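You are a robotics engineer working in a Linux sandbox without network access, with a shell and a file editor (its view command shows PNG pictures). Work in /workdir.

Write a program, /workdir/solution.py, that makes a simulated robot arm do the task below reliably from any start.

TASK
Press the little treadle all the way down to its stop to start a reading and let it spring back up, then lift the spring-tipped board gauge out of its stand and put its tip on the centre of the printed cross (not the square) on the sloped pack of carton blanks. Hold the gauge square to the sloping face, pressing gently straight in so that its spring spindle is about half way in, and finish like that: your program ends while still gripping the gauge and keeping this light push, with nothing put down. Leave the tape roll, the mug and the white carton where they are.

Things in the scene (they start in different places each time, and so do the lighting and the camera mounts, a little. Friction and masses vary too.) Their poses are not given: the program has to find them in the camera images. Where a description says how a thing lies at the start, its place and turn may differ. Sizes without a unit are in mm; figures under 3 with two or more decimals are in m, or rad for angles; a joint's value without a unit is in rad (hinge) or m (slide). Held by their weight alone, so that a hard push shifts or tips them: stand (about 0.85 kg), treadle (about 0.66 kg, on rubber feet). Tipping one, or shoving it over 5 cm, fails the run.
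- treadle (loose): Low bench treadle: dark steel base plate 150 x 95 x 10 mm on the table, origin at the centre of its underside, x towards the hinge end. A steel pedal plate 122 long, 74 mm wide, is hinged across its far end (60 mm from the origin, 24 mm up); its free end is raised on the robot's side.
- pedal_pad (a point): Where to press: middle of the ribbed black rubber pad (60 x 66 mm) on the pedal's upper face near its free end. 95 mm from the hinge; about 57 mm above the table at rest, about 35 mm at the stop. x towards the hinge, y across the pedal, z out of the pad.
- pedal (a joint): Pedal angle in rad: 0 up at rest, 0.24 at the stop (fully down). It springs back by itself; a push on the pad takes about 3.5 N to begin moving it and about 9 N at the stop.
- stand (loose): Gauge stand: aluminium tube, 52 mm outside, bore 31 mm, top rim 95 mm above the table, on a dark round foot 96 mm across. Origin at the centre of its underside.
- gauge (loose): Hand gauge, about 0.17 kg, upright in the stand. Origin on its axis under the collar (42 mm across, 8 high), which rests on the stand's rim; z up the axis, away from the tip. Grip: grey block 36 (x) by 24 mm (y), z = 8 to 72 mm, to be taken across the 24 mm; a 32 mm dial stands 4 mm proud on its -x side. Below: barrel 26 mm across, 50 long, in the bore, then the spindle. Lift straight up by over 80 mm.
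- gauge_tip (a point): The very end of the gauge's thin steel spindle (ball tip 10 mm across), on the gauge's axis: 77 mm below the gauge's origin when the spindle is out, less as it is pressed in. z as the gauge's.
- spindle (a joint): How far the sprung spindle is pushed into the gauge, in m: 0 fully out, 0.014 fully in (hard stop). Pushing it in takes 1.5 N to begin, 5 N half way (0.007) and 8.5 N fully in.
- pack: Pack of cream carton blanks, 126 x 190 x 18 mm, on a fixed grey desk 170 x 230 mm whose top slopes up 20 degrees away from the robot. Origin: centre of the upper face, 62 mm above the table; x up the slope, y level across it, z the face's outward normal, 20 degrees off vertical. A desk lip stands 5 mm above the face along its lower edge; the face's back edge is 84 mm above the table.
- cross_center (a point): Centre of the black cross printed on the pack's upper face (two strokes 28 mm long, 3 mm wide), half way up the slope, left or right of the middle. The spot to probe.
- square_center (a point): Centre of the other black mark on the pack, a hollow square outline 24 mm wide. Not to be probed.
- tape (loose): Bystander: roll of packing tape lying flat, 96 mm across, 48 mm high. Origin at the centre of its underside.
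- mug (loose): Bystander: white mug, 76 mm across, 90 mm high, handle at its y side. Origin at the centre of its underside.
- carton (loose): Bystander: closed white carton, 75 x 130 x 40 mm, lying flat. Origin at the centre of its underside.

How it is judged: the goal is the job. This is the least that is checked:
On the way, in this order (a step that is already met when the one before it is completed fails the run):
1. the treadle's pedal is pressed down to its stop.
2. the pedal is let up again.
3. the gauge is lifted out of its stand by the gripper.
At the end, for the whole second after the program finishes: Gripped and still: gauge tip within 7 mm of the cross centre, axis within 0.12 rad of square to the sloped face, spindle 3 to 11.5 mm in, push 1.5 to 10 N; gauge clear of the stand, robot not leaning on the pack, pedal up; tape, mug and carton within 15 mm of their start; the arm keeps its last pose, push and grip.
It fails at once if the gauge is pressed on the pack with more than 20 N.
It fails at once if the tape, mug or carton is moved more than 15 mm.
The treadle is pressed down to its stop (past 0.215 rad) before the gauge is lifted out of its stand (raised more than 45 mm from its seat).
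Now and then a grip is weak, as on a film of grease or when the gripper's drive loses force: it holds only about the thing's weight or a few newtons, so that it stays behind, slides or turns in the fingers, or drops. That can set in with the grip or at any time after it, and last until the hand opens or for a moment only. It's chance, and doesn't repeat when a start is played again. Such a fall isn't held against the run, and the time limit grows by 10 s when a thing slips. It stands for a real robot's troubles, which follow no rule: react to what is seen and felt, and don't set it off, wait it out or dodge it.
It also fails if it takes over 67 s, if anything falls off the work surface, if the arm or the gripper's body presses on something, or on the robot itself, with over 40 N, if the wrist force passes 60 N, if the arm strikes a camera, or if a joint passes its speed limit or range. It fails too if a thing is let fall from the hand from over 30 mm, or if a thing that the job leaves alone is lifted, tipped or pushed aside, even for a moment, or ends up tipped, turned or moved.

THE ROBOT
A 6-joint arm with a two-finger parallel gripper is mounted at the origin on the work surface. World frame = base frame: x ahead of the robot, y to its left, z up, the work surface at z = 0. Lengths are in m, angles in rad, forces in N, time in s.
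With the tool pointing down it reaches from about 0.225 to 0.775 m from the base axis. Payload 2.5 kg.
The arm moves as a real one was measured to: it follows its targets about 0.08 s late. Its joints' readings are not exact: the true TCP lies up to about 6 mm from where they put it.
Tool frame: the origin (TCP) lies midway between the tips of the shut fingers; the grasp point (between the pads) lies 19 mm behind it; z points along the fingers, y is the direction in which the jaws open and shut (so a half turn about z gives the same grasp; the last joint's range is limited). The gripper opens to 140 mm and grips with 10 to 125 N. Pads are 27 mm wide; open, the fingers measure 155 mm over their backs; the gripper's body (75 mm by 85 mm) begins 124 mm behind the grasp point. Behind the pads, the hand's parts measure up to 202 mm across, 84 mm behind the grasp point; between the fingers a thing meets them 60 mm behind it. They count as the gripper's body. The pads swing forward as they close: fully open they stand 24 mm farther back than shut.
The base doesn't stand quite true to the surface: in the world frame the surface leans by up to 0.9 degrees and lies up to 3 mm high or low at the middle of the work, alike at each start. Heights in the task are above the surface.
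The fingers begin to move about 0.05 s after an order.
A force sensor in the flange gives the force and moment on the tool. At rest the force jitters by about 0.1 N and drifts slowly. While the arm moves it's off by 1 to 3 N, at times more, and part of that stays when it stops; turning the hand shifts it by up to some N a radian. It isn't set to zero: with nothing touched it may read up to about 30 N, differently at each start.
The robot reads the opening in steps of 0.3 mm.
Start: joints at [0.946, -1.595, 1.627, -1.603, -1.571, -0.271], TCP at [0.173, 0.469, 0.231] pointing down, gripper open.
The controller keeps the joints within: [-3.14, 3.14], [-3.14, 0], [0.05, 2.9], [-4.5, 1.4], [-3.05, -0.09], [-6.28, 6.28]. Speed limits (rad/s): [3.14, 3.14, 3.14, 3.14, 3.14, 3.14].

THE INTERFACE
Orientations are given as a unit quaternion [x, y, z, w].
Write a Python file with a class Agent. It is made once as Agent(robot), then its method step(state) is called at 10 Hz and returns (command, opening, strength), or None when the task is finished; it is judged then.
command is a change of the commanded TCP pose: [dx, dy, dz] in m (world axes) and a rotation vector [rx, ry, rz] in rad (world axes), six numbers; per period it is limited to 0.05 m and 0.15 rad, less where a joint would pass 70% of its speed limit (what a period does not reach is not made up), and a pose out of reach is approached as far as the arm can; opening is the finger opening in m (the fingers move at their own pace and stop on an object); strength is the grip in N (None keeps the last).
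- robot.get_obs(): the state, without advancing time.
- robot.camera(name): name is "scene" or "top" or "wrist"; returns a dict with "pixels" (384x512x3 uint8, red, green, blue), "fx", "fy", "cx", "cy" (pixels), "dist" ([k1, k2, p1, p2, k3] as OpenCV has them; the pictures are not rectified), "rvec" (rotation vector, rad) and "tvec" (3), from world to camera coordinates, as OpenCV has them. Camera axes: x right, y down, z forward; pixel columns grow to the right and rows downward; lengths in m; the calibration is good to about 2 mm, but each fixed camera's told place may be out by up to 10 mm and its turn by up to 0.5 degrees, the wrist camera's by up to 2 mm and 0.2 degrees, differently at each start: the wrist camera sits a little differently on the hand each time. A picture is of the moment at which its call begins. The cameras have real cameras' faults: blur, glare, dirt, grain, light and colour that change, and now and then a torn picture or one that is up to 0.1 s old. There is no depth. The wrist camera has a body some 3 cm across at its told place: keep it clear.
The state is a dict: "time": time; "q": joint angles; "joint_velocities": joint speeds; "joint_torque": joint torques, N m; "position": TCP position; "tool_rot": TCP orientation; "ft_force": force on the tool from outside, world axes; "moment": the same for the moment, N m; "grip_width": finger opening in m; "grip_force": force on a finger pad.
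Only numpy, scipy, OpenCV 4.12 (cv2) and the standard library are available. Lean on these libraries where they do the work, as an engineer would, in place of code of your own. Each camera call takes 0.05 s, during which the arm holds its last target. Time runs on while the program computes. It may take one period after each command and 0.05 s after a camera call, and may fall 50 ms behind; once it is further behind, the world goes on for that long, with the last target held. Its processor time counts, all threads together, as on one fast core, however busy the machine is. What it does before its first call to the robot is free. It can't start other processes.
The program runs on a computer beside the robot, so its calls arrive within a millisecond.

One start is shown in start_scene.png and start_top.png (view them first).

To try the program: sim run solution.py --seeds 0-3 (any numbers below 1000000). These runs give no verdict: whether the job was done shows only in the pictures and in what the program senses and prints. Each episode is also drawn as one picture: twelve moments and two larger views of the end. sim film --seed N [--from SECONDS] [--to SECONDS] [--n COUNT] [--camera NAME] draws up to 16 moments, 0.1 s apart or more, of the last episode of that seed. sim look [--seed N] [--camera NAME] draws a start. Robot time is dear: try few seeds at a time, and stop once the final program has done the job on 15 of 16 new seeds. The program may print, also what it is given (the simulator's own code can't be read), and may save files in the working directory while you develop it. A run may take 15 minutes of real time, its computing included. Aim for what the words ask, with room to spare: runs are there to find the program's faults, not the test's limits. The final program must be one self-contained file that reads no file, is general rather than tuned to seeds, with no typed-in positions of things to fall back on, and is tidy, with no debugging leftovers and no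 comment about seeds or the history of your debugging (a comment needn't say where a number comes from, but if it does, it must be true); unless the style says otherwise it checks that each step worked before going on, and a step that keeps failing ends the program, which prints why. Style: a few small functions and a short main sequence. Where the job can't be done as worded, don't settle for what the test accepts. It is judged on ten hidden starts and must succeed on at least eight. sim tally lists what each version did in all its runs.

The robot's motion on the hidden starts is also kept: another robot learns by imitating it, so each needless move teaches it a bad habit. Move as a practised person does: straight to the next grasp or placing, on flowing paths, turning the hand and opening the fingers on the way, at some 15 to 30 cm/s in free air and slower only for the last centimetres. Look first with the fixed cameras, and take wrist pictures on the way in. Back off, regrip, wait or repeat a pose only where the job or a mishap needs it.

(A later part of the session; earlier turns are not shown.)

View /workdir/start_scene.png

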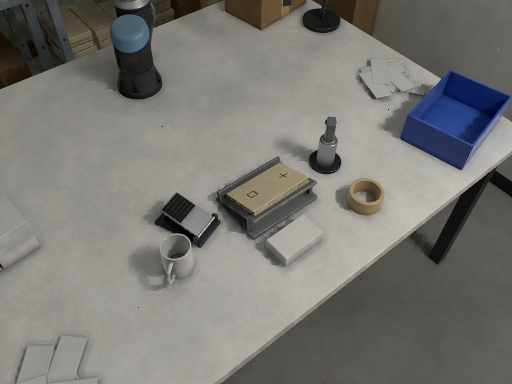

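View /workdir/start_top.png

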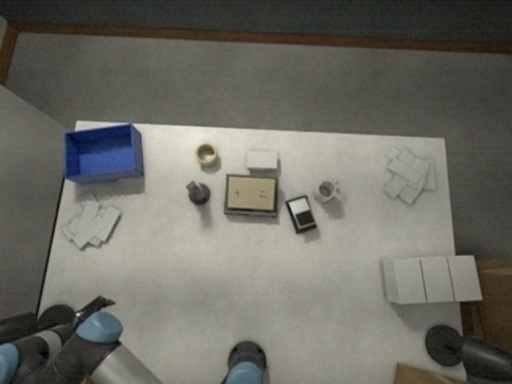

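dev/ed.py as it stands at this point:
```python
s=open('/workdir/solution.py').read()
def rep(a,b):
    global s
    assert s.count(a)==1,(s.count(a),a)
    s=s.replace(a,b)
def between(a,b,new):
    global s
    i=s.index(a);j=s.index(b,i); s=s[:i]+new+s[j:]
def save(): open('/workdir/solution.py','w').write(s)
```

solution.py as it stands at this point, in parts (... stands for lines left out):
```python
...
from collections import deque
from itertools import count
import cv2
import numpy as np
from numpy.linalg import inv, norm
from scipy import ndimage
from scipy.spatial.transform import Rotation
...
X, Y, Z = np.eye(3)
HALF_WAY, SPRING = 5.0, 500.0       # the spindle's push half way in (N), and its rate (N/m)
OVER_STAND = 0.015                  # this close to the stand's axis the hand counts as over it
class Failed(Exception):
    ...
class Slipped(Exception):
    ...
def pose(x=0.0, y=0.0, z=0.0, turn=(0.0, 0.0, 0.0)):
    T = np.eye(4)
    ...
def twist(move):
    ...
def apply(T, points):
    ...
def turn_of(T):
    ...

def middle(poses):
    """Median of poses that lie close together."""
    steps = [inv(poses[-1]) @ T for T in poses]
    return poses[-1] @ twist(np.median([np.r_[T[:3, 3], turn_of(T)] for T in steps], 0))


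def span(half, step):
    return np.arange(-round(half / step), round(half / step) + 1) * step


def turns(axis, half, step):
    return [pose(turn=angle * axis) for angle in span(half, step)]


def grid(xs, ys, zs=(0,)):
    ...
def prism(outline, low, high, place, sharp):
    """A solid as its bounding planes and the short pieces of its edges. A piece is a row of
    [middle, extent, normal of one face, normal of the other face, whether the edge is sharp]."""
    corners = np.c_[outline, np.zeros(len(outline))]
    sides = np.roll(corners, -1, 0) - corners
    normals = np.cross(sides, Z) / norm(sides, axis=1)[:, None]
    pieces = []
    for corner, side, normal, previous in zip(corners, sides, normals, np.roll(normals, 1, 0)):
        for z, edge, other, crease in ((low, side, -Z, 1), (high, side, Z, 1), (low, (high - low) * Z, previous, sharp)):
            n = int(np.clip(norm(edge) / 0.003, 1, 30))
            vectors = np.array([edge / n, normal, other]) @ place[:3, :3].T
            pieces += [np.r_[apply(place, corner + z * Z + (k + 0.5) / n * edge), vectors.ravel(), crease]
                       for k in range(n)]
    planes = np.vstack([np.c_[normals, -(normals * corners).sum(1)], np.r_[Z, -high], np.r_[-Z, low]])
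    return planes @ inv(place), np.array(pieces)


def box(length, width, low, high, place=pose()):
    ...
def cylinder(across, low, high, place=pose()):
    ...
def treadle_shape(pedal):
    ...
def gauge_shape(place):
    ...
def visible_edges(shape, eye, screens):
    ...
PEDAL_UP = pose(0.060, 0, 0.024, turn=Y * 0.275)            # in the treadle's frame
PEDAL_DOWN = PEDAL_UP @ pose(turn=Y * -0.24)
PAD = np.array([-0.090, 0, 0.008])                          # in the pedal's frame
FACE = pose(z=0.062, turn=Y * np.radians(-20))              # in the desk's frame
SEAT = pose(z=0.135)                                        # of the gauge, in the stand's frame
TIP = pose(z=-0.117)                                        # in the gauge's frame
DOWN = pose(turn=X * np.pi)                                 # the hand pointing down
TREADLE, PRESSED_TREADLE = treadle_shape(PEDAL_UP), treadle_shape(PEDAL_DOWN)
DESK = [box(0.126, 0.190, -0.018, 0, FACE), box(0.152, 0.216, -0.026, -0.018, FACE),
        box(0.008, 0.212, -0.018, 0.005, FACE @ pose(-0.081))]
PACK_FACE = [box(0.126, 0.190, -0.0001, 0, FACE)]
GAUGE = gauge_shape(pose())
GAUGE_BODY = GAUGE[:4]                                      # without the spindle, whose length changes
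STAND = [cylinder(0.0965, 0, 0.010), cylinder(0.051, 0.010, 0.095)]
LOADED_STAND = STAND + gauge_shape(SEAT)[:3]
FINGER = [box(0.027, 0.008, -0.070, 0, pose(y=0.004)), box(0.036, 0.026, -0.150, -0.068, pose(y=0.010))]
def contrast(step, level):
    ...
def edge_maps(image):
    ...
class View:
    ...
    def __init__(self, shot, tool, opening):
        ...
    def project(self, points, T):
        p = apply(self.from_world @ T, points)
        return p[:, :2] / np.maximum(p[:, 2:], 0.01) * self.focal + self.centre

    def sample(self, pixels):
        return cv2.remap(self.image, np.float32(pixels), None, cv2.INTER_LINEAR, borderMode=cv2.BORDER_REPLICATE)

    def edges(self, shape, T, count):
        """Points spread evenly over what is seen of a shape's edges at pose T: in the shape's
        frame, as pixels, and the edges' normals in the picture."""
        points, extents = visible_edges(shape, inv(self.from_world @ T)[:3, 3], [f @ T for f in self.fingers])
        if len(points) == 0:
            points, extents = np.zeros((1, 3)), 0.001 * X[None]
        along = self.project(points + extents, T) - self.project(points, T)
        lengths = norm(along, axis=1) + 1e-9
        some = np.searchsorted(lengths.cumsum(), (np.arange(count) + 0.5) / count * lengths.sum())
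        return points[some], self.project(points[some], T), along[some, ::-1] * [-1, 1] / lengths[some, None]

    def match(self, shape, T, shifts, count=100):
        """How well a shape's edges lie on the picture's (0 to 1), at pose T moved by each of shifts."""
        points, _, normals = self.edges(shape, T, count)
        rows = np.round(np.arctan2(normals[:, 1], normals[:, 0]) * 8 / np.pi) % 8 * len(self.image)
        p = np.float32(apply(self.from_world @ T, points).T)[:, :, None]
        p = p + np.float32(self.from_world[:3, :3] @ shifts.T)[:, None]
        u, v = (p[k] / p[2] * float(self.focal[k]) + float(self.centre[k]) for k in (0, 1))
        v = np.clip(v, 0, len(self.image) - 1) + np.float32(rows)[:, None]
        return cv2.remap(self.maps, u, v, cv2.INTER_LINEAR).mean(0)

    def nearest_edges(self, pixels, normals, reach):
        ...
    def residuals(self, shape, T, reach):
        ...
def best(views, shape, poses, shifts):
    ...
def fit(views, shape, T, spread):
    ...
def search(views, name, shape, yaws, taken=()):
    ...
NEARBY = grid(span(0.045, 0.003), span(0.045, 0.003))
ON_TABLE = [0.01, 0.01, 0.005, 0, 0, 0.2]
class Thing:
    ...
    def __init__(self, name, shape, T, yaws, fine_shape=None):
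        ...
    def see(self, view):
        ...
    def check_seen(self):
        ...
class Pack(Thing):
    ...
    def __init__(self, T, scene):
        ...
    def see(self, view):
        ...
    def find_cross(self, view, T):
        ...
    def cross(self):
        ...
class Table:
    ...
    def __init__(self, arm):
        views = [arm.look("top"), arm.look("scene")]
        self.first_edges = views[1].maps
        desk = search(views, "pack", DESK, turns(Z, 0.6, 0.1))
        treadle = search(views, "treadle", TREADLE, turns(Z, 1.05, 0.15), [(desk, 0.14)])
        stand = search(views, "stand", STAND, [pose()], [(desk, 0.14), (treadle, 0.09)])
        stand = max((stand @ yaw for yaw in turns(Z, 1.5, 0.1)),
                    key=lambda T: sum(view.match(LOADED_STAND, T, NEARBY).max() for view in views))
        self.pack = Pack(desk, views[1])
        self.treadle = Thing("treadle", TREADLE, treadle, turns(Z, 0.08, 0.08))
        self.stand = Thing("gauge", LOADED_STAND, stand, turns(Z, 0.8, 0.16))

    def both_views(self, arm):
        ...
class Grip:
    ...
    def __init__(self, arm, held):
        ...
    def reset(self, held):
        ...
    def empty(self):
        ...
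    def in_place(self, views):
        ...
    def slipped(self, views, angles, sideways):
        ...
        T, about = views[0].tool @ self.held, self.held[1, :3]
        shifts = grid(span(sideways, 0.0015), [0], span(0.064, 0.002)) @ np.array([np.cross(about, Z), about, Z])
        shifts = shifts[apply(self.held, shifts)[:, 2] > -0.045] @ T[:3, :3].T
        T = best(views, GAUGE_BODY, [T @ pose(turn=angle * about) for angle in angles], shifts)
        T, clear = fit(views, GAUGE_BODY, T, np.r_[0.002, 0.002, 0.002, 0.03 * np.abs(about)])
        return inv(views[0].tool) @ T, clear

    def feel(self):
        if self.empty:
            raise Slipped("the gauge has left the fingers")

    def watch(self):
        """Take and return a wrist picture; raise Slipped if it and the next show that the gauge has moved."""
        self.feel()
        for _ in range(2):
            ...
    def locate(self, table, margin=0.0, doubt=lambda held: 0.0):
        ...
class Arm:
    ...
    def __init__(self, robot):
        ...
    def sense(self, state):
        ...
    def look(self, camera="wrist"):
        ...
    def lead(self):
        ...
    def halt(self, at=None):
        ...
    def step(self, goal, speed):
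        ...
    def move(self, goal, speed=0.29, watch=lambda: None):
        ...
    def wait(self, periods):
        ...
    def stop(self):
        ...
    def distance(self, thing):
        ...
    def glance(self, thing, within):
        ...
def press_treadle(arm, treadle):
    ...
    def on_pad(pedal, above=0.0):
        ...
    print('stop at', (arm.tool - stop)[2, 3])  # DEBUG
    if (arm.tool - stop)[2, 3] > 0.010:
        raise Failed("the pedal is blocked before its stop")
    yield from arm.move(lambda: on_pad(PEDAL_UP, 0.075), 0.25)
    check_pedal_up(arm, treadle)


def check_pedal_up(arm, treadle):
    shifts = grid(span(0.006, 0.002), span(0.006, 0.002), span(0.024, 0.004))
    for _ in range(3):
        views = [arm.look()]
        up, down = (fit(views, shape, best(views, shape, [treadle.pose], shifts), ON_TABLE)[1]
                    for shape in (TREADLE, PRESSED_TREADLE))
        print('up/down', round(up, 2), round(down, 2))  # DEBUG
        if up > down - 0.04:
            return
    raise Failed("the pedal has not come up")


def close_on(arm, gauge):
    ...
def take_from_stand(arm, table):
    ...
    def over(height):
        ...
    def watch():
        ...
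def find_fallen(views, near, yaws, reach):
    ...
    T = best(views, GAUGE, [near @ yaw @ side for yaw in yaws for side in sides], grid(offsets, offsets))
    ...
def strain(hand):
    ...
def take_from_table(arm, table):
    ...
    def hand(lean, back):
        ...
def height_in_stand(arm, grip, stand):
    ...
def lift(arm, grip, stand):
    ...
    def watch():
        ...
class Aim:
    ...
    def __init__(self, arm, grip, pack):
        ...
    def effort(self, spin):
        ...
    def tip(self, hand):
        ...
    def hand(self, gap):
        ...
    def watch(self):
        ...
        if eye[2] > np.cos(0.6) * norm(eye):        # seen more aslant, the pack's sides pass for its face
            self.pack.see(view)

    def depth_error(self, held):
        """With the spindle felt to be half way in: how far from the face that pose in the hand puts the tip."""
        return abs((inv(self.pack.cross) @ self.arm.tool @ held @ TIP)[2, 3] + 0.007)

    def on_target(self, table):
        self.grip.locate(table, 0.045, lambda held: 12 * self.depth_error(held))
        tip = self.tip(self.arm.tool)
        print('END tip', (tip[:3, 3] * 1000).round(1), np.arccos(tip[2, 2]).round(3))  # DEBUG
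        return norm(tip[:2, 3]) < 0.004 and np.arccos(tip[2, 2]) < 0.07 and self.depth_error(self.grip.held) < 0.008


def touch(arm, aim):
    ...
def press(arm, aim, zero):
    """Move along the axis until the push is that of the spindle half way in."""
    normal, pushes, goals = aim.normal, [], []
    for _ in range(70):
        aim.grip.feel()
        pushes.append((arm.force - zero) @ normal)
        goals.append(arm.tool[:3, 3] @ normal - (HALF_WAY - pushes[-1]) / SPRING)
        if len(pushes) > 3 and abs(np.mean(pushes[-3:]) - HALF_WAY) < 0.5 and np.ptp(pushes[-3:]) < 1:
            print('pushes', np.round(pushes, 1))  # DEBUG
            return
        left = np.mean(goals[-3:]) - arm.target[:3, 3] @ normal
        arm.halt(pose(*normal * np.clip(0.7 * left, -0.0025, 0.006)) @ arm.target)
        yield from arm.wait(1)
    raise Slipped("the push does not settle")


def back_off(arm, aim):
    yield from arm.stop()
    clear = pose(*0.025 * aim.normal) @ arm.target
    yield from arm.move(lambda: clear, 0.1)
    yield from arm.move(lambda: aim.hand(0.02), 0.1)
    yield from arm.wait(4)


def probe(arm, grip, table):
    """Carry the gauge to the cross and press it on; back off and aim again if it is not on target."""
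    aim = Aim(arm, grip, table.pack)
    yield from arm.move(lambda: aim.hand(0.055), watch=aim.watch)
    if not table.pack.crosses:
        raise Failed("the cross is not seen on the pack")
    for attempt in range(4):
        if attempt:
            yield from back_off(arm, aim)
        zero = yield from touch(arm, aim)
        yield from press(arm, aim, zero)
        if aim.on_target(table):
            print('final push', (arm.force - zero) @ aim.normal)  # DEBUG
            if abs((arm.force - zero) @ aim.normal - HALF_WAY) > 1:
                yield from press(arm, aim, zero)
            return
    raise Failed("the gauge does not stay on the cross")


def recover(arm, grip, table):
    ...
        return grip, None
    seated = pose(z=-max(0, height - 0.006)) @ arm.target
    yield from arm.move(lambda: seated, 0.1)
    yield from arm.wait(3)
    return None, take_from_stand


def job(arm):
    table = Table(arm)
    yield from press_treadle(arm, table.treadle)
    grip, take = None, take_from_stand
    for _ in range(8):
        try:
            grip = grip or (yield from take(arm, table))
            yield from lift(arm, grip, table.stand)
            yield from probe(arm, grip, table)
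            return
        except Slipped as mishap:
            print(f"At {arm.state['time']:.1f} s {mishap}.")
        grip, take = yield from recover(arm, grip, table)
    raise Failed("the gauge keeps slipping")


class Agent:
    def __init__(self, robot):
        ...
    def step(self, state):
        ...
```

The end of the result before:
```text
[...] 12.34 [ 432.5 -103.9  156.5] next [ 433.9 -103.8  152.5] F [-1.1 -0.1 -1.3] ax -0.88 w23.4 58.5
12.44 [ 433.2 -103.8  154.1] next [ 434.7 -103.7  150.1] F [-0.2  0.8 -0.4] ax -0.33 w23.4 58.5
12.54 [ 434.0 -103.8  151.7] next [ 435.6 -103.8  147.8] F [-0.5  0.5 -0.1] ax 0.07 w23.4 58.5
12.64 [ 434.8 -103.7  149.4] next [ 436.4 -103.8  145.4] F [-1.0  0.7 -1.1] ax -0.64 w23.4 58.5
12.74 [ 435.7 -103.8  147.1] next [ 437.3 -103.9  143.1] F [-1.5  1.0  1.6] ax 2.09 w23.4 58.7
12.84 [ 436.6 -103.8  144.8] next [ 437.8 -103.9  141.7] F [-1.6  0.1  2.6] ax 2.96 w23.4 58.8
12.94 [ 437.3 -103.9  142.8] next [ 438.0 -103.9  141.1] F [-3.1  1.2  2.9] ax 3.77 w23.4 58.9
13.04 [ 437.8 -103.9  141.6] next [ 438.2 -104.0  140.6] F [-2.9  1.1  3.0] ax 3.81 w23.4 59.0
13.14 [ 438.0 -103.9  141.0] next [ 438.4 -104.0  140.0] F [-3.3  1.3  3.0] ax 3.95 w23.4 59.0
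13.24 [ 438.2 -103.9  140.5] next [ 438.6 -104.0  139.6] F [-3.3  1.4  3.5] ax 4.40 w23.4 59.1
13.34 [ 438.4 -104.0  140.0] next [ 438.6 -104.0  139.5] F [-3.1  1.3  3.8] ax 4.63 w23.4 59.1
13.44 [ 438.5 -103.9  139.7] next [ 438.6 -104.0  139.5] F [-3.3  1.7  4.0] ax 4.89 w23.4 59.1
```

```bash
cd /workdir && sed -i '/# DEBUG/d' solution.py && cd dev && cat > /tmp/e.py <<'EOF'
from ed import *
import ed
rep('''    for corner, side, normal, previous in zip(corners, sides, normals, np.roll(normals, 1, 0)):
        for z, edge, other, crease in ((low, side, -Z, 1), (high, side, Z, 1), (low, (high - low) * Z, previous, sharp)):
''','''    for corner, side, normal, before in zip(corners, sides, normals, np.roll(normals, 1, 0)):
        for z, edge, other, crease in ((low, side, -Z, 1), (high, side, Z, 1), (low, (high - low) * Z, before, sharp)):
''')
rep('''def check_pedal_up(arm, treadle):
''','''def check_pedal_up(arm, treadle):
    """Fail if the wrist pictures fit a pressed treadle better than one at rest."""
''')
rep('''    def on_target(self, table):
        self.grip.locate(table, 0.045, lambda''','''    def on_target(self, table):
        """Look again at how the gauge sits in the hand, and say if it stands square on the cross."""
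        self.grip.locate(table, 0.05, lambda''')
rep('''    normal, pushes, goals = aim.normal, [], []
''','''    pushes, goals = [], []
''')
rep("pushes.append((arm.force - zero) @ normal)","pushes.append((arm.force - zero) @ aim.normal)")
rep("arm.tool[:3, 3] @ normal -","arm.tool[:3, 3] @ aim.normal -")
rep("arm.target[:3, 3] @ normal","arm.target[:3, 3] @ aim.normal")
rep("pose(*normal * np.clip","pose(*aim.normal * np.clip")
rep('''def back_off(arm, aim):
''','''def back_off(arm, aim):
    """Take the tip straight off the pack and line it up with the cross again."""
''')
rep('''                yield from press(arm, aim, zero)
            return
''','''                yield from press(arm, aim, zero)
            print(f"Done: holding the gauge on the cross with {(arm.force - zero) @ aim.normal:.1f} N.")
            return
''')
rep('''def job(arm):
''','''def job(arm):
    """The main sequence."""
''')
rep('''    def edges(self, shape, T, count):''','''    def edges(self, shape, T, n):''')
rep("(np.arange(count) + 0.5) / count *","(np.arange(n) + 0.5) / n *")
rep("shifts, count=100):","shifts, n=100):")
rep("self.edges(shape, T, count)","self.edges(shape, T, n)")
rep('''def span(half, step):
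''','''def span(half, step):
    """Values from -half to half."""
''')
rep('''    def feel(self):
''','''    def feel(self):
        """Raise Slipped if the fingers have shut on nothing."""
''')
rep('''        self.first_edges = views[1].maps
''','''        self.first_edges = views[1].maps
''')
save()
EOF
cp /tmp/e.py e.py && python3 e.py; cd ..; awk 'length>120{print FILENAME": "FNR": "length}' solution.py; python3 -m pyflakes solution.py 2>&1 | head; python3 -c "import solution"; grep -n -i -E 'debug|seed|print' solution.py; wc -l solution.py; sim run solution.py --seeds 100-103
```

```text
1:"""Press the treadle, lift the gauge out of its stand and hold it on the printed cross.
705:            print(f"Done: holding the gauge on the cross with {(arm.force - zero) @ aim.normal:.1f} N.")
739:            print(f"At {arm.state['time']:.1f} s {mishap}.")
754:            print(f"Stopped: {reason}.")
755 solution.py
seed 100: ran (17.95 s, 2.15 s of it while the program computed)
  peaks (forces smoothed over 0.04 s; joint_speed as a share of its limit): {'wrist_N': 22.29, 'joint_speed': 0.32}
  printed:
    Done: holding the gauge on the cross with 4.9 N.
seed 101: ran (15.13 s, 2.08 s of it while the program computed)
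  peaks (forces smoothed over 0.04 s; joint_speed as a share of its limit): {'wrist_N': 23.02, 'joint_speed': 0.2}
  printed:
    Done: holding the gauge on the cross with 5.0 N.
seed 102: ran (16.01 s, 2.01 s of it while the program computed)
  peaks (forces smoothed over 0.04 s; joint_speed as a share of its limit): {'wrist_N': 21.74, 'joint_speed': 0.37}
  printed:
    Done: holding the gauge on the cross with 5.0 N.
seed 103: ran (20.21 s, 2.71 s of it while the program computed)
  peaks (forces smoothed over 0.04 s; joint_speed as a share of its limit): {'wrist_N': 17.85, 'joint_speed': 0.32}
  printed:
    At 15.6 s the gauge has moved in the fingers.
    Done: holding the gauge on the cross with 5.7 N.
seed 100 drawn, picture: /workdir/pics/film_67_100.png
seed 101 drawn, picture: /workdir/pics/film_67_101.png
seed 102 drawn, picture: /workdir/pics/film_67_102.png
seed 103 drawn, picture: /workdir/pics/film_67_103.png
4 run
```

View /workdir/pics/film_67_100.png

View /workdir/pics/film_67_103.png

```bash
cd /workdir && sim film --help; python3 -c "
import cv2;print(cv2.imread('pics/film_67_100.png').shape)"
```

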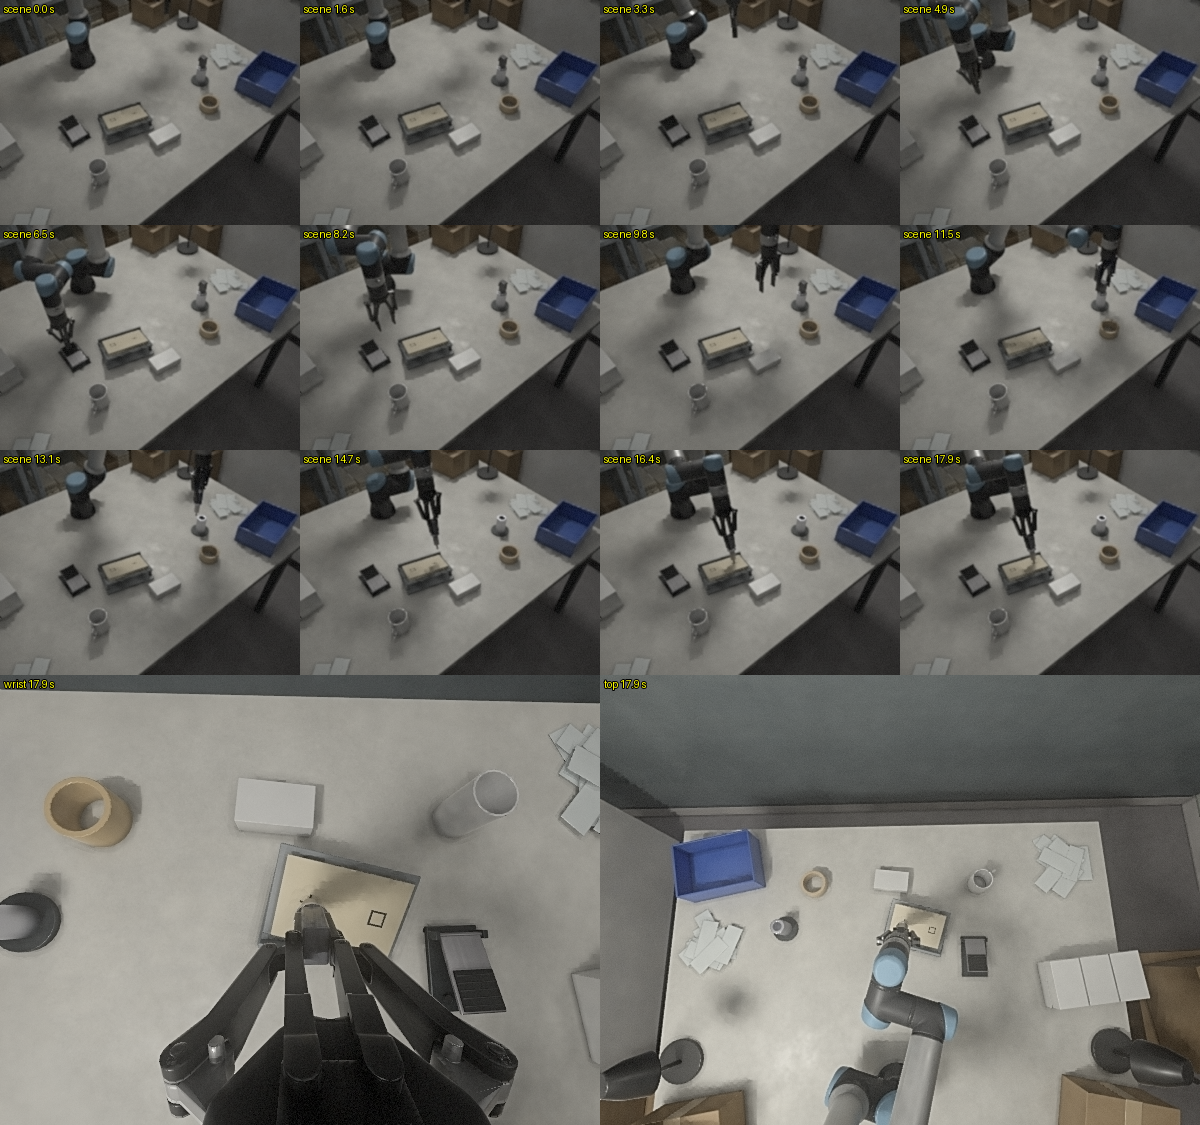

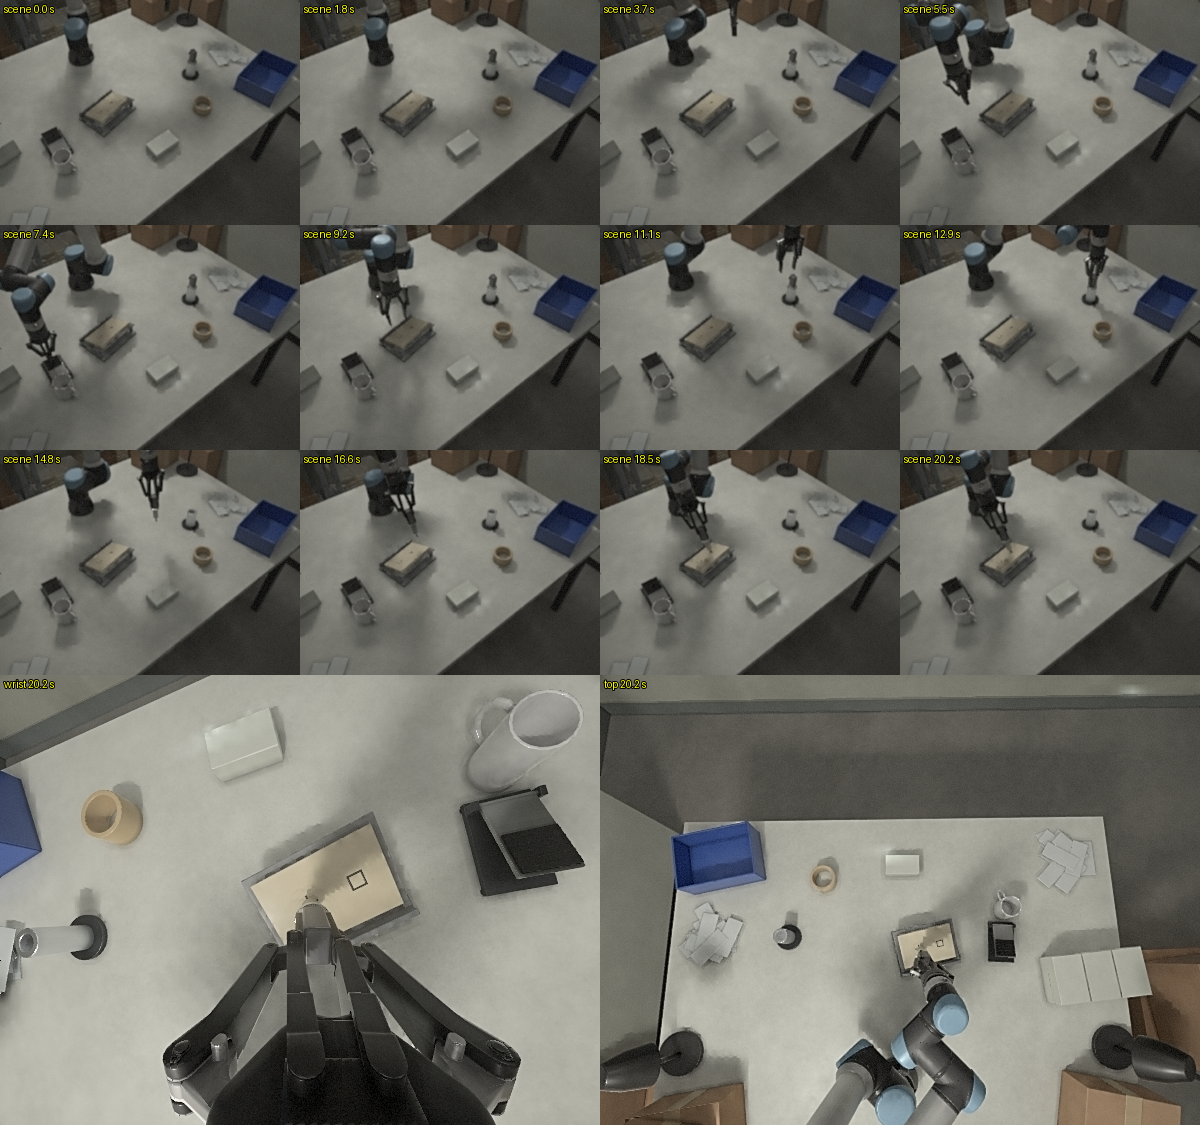

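```text
usage: sim film [-h] [--seed SEED] [--from START] [--to STOP] [--n N]
                [--camera CAMERA]

options:
  -h, --help       show this help message and exit
  --seed SEED
  --from START
  --to STOP
  --n N
  --camera CAMERA
(1125, 1200, 3)
```

```bash
cd /workdir && for s in 100 101 102 103; do sim film --seed $s --from 30 --n 1 --camera scene; done; ls -t pics | head -5; python3 -c "
import cv2,glob,os
f=sorted(glob.glob('pics/*'),key=os.path.getmtime)[-1];print(f,cv2.imread(f).shape)"
```

```text
picture: /workdir/pics/part_0_100.png
picture: /workdir/pics/part_1_101.png
picture: /workdir/pics/part_2_102.png
picture: /workdir/pics/part_3_103.png
part_3_103.png
part_2_102.png
part_1_101.png
part_0_100.png
film_67_103.png
pics/part_3_103.png (450, 1200, 3)
```

View /workdir/pics/part_3_103.png

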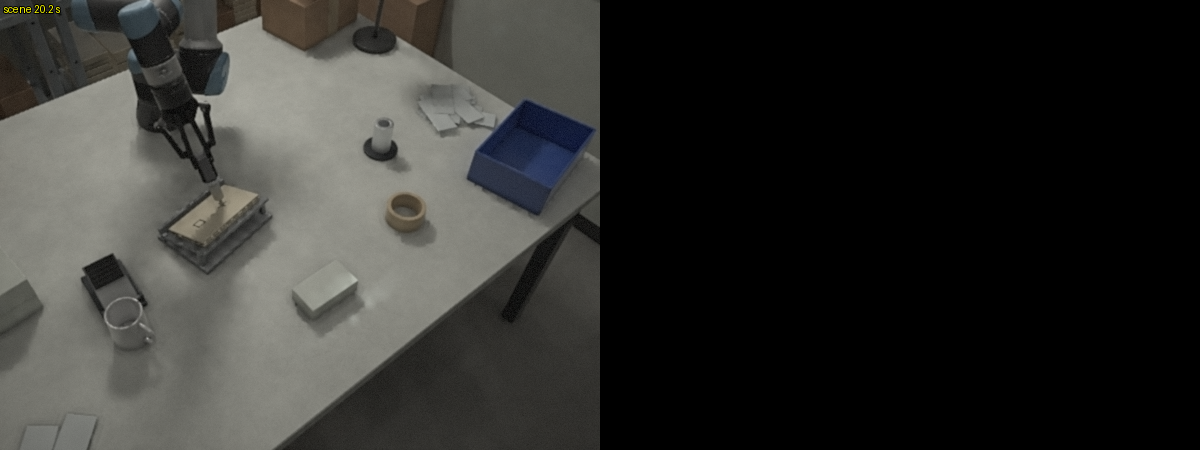

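```bash
cd /workdir && cat > dev/crop.py <<'EOF'
import sys,subprocess,cv2,numpy as np,glob,os
a,b=map(int,sys.argv[1].split('-'))
cols=[]
for s in range(a,b+1):
    f=subprocess.run(f'sim film --seed {s} --from 99 --n 1 --camera scene',shell=True,capture_output=True,text=True).stdout.split()[-1]
    im=cv2.imread(f)[:,:600]
    g=cv2.GaussianBlur(im,(0,0),1.5).astype(float)
    c=(g[...,2]-g[...,0])/(g.sum(2)+30); m=((c>np.median(c)+.03)&(g[...,1]>np.median(g[...,1])*.8)).astype(np.uint8)
    m[:150]=0; m[:,400:]=0
    m=cv2.morphologyEx(m,cv2.MORPH_CLOSE,np.ones((9,9)))
    n,l,st,ce=cv2.connectedComponentsWithStats(m); k=1+st[1:,4].argmax(); x,y=ce[k].astype(int)
    A=cv2.resize(im[y-55:y+25,x-45:x+45],(450,400),interpolation=cv2.INTER_CUBIC)
    A=cv2.normalize(A,None,0,255,cv2.NORM_MINMAX)
    w=cv2.imread(sorted(glob.glob(f'pics/film_*_{s}.png'),key=os.path.getmtime)[-1])[675:,:600]
    B=cv2.resize(w[195:255,268:358],(450,300),interpolation=cv2.INTER_CUBIC)
    cv2.putText(A,str(s),(5,25),0,.8,(0,255,255),2)
    cols.append(np.vstack([A,B]))
cv2.imwrite('dev/a.png',np.hstack(cols))
EOF
python3 dev/crop.py 100-103
```

View /workdir/dev/a.png

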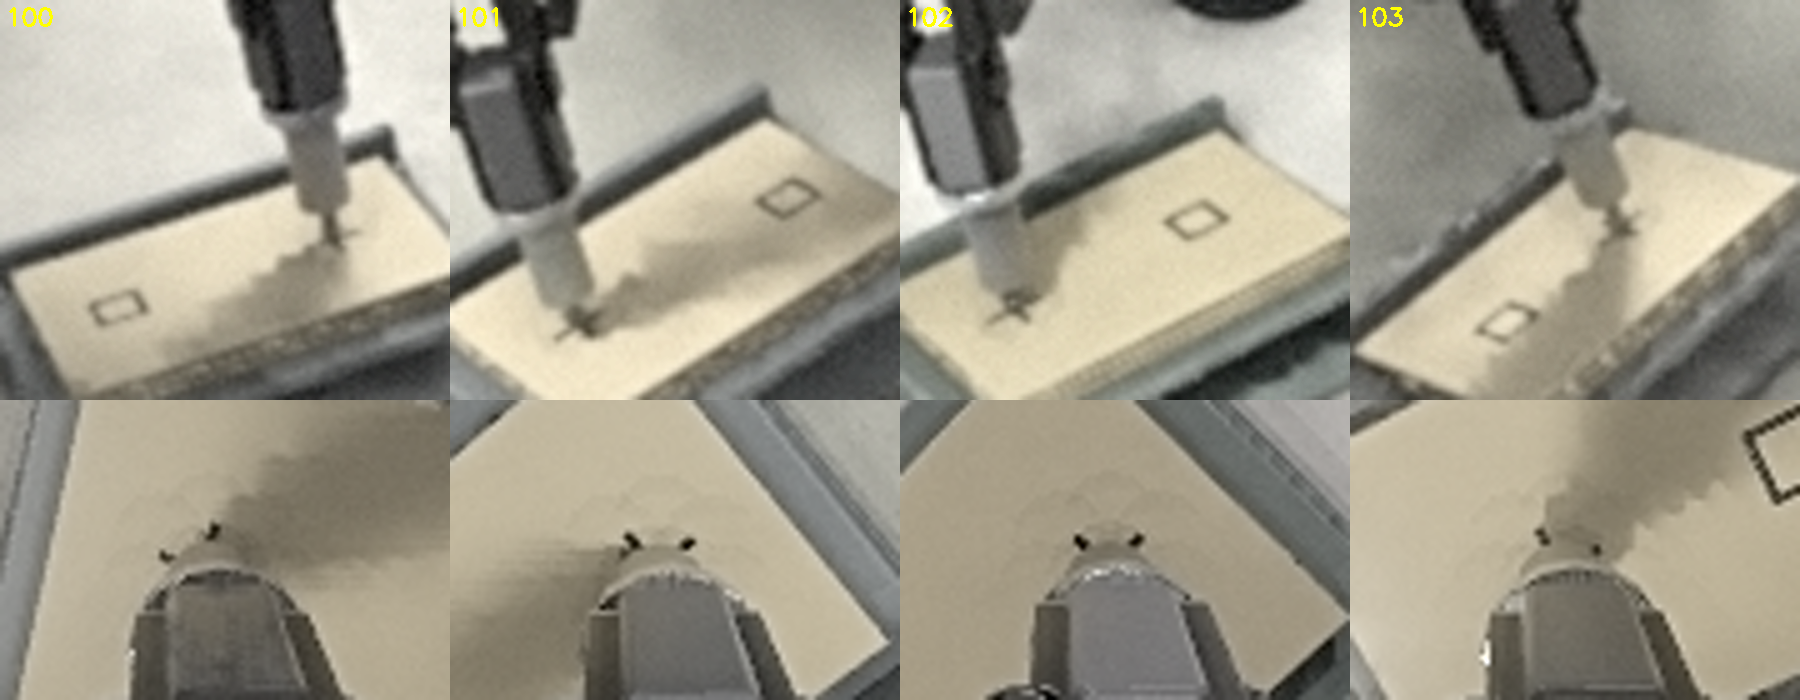

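```bash
cd /workdir && sim run solution.py --seeds 104-107 && python3 dev/crop.py 104-107
```

View /workdir/dev/a.png

```text
seed 104: ran (16.3 s, 1.8 s of it while the program computed)
  peaks (forces smoothed over 0.04 s; joint_speed as a share of its limit): {'wrist_N': 24.94, 'joint_speed': 0.24}
  printed:
    Done: holding the gauge on the cross with 5.5 N.
seed 105: ran (18.45 s, 2.6 s of it while the program computed)
  peaks (forces smoothed over 0.04 s; joint_speed as a share of its limit): {'wrist_N': 16.18, 'joint_speed': 0.32}
  printed:
    Done: holding the gauge on the cross with 5.5 N.
seed 106: ran (18.57 s, 2.48 s of it while the program computed)
  peaks (forces smoothed over 0.04 s; joint_speed as a share of its limit): {'wrist_N': 22.16, 'joint_speed': 0.3}
  printed:
    Done: holding the gauge on the cross with 5.3 N.
seed 107: ran (15.77 s, 3.02 s of it while the program computed)
  peaks (forces smoothed over 0.04 s; joint_speed as a share of its limit): {'wrist_N': 16.11, 'joint_speed': 0.21}
  printed:
    Done: holding the gauge on the cross with 5.6 N.
seed 104 drawn, picture: /workdir/pics/film_71_104.png
seed 105 drawn, picture: /workdir/pics/film_71_105.png
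seed 106 drawn, picture: /workdir/pics/film_71_106.png
seed 107 drawn, picture: /workdir/pics/film_71_107.png
4 run
```

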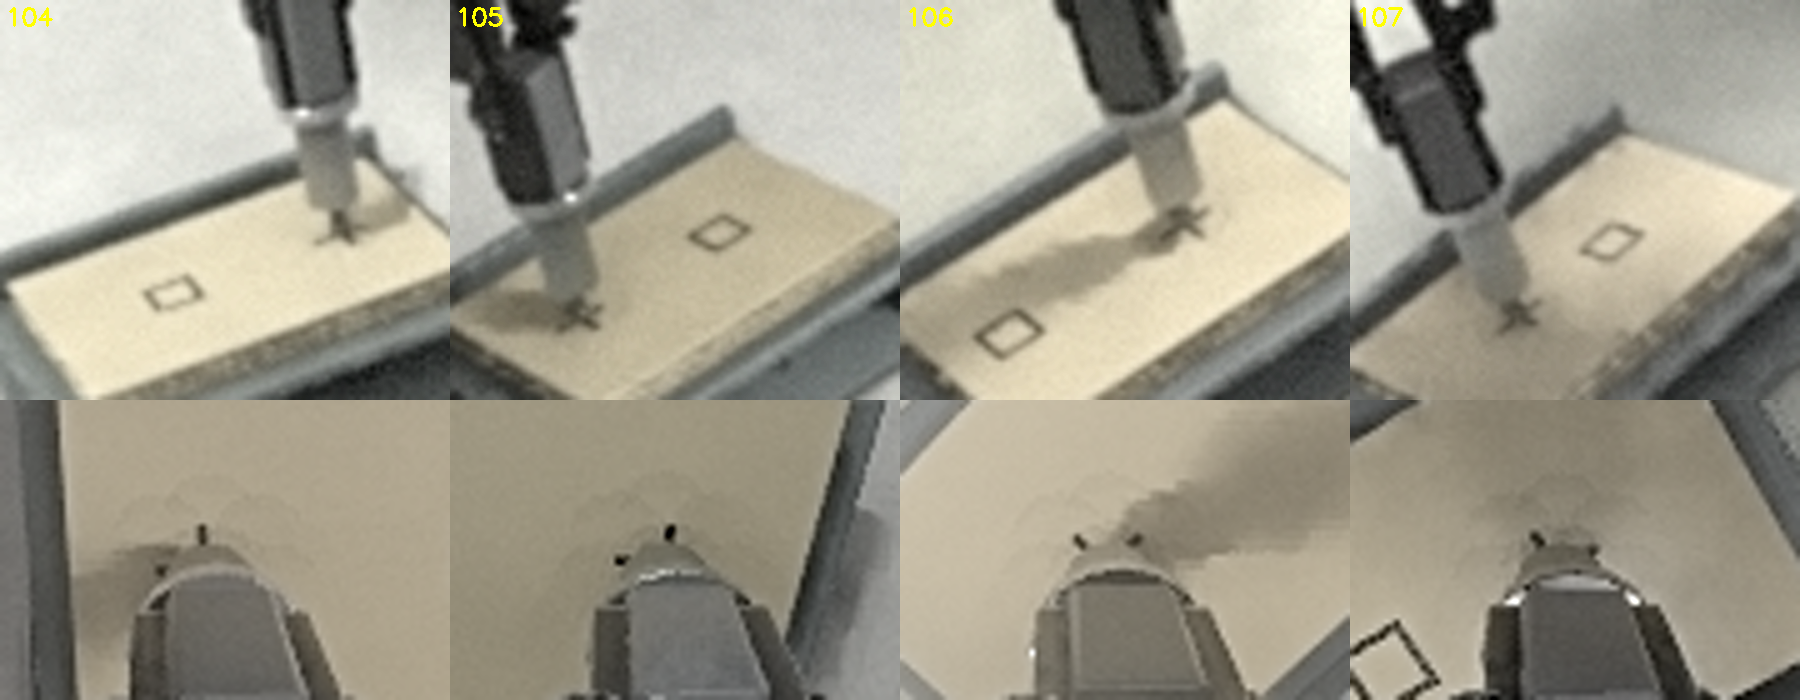

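```bash
cd /workdir && sim run solution.py --seeds 108-111 && python3 dev/crop.py 108-111
```

View /workdir/dev/a.png

```text
seed 108: ran (16.95 s, 2.95 s of it while the program computed)
  peaks (forces smoothed over 0.04 s; joint_speed as a share of its limit): {'wrist_N': 17.93, 'joint_speed': 0.23}
  printed:
    Done: holding the gauge on the cross with 4.7 N.
seed 109: ran (16.5 s, 2.6 s of it while the program computed)
  peaks (forces smoothed over 0.04 s; joint_speed as a share of its limit): {'wrist_N': 20.95, 'joint_speed': 0.23}
  printed:
    Done: holding the gauge on the cross with 5.2 N.
seed 110: ran (17.97 s, 2.52 s of it while the program computed)
  peaks (forces smoothed over 0.04 s; joint_speed as a share of its limit): {'wrist_N': 21.82, 'joint_speed': 0.28}
  printed:
    Done: holding the gauge on the cross with 5.0 N.
seed 111: ran (16.85 s, 2.9 s of it while the program computed)
  peaks (forces smoothed over 0.04 s; joint_speed as a share of its limit): {'wrist_N': 21.96, 'joint_speed': 0.35}
  printed:
    Done: holding the gauge on the cross with 5.3 N.
seed 108 drawn, picture: /workdir/pics/film_75_108.png
seed 109 drawn, picture: /workdir/pics/film_75_109.png
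seed 110 drawn, picture: /workdir/pics/film_75_110.png
seed 111 drawn, picture: /workdir/pics/film_75_111.png
4 run
```

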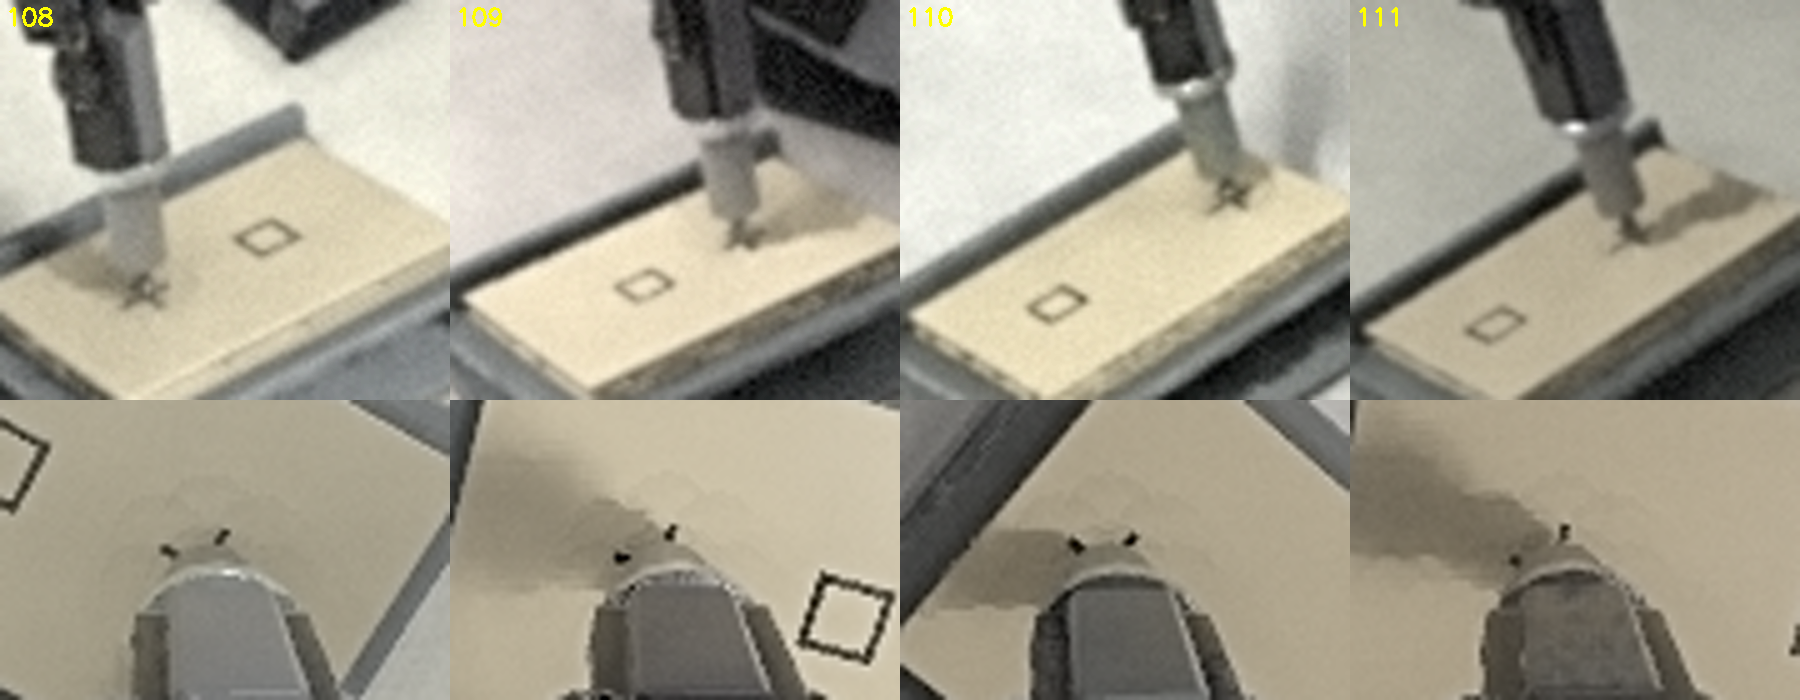

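```bash
cd /workdir && sim run solution.py --seeds 112-115 && python3 dev/crop.py 112-115; sim tally | tail -3
```

View /workdir/dev/a.png

```text
seed 112: ran (17.93 s, 4.53 s of it while the program computed)
  peaks (forces smoothed over 0.04 s; joint_speed as a share of its limit): {'wrist_N': 26.27, 'joint_speed': 0.31}
  printed:
    Done: holding the gauge on the cross with 4.7 N.
seed 113: ran (18.29 s, 2.74 s of it while the program computed)
  peaks (forces smoothed over 0.04 s; joint_speed as a share of its limit): {'wrist_N': 27.34, 'joint_speed': 0.31}
  printed:
    Done: holding the gauge on the cross with 4.9 N.
seed 114: ran (17.73 s, 3.68 s of it while the program computed)
  peaks (forces smoothed over 0.04 s; joint_speed as a share of its limit): {'wrist_N': 21.84, 'joint_speed': 0.23}
  printed:
    Done: holding the gauge on the cross with 5.0 N.
seed 115: ran (18.93 s, 3.43 s of it while the program computed)
  peaks (forces smoothed over 0.04 s; joint_speed as a share of its limit): {'wrist_N': 23.53, 'joint_speed': 0.28}
  printed:
    Done: holding the gauge on the cross with 5.2 N.
seed 112 drawn, picture: /workdir/pics/film_79_112.png
seed 113 drawn, picture: /workdir/pics/film_79_113.png
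seed 114 drawn, picture: /workdir/pics/film_79_114.png
seed 115 drawn, picture: /workdir/pics/film_79_115.png
4 run
version 9, dev/run.py: 6 runs, on seeds 12-17; peak wrist force 22 N, highest fall 52 mm, largest shift of a thing to be left alone 0 mm
version 10, dev/run.py: 8 runs, on seeds 18-25; peak wrist force 21 N, highest fall 0 mm, largest shift of a thing to be left alone 0 mm
version 11, solution.py as it stands: 16 runs, on seeds 100-115; peak wrist force 27 N, highest fall 0 mm, largest shift of a thing to be left alone 0 mm
```

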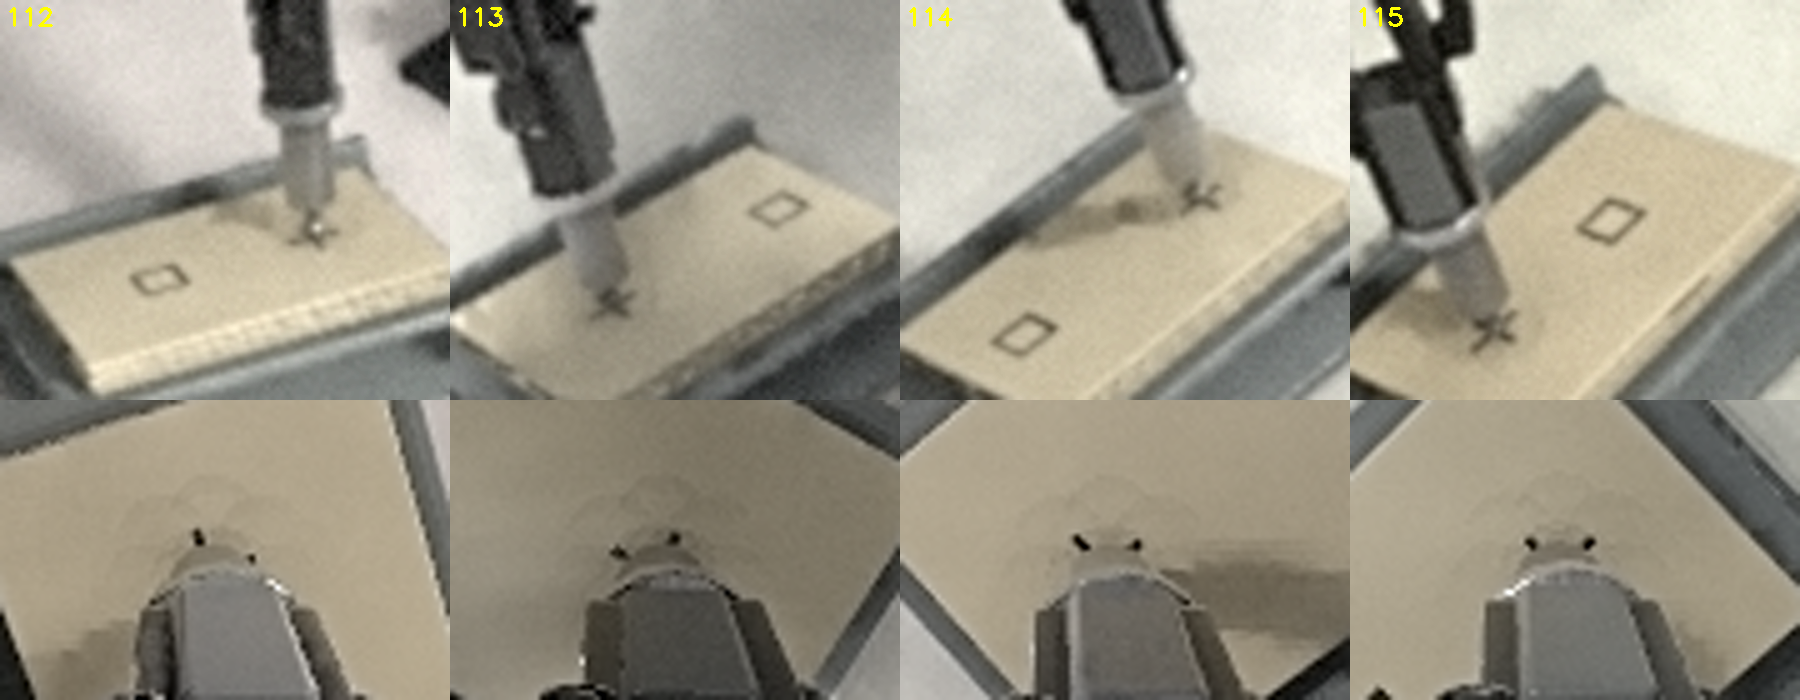

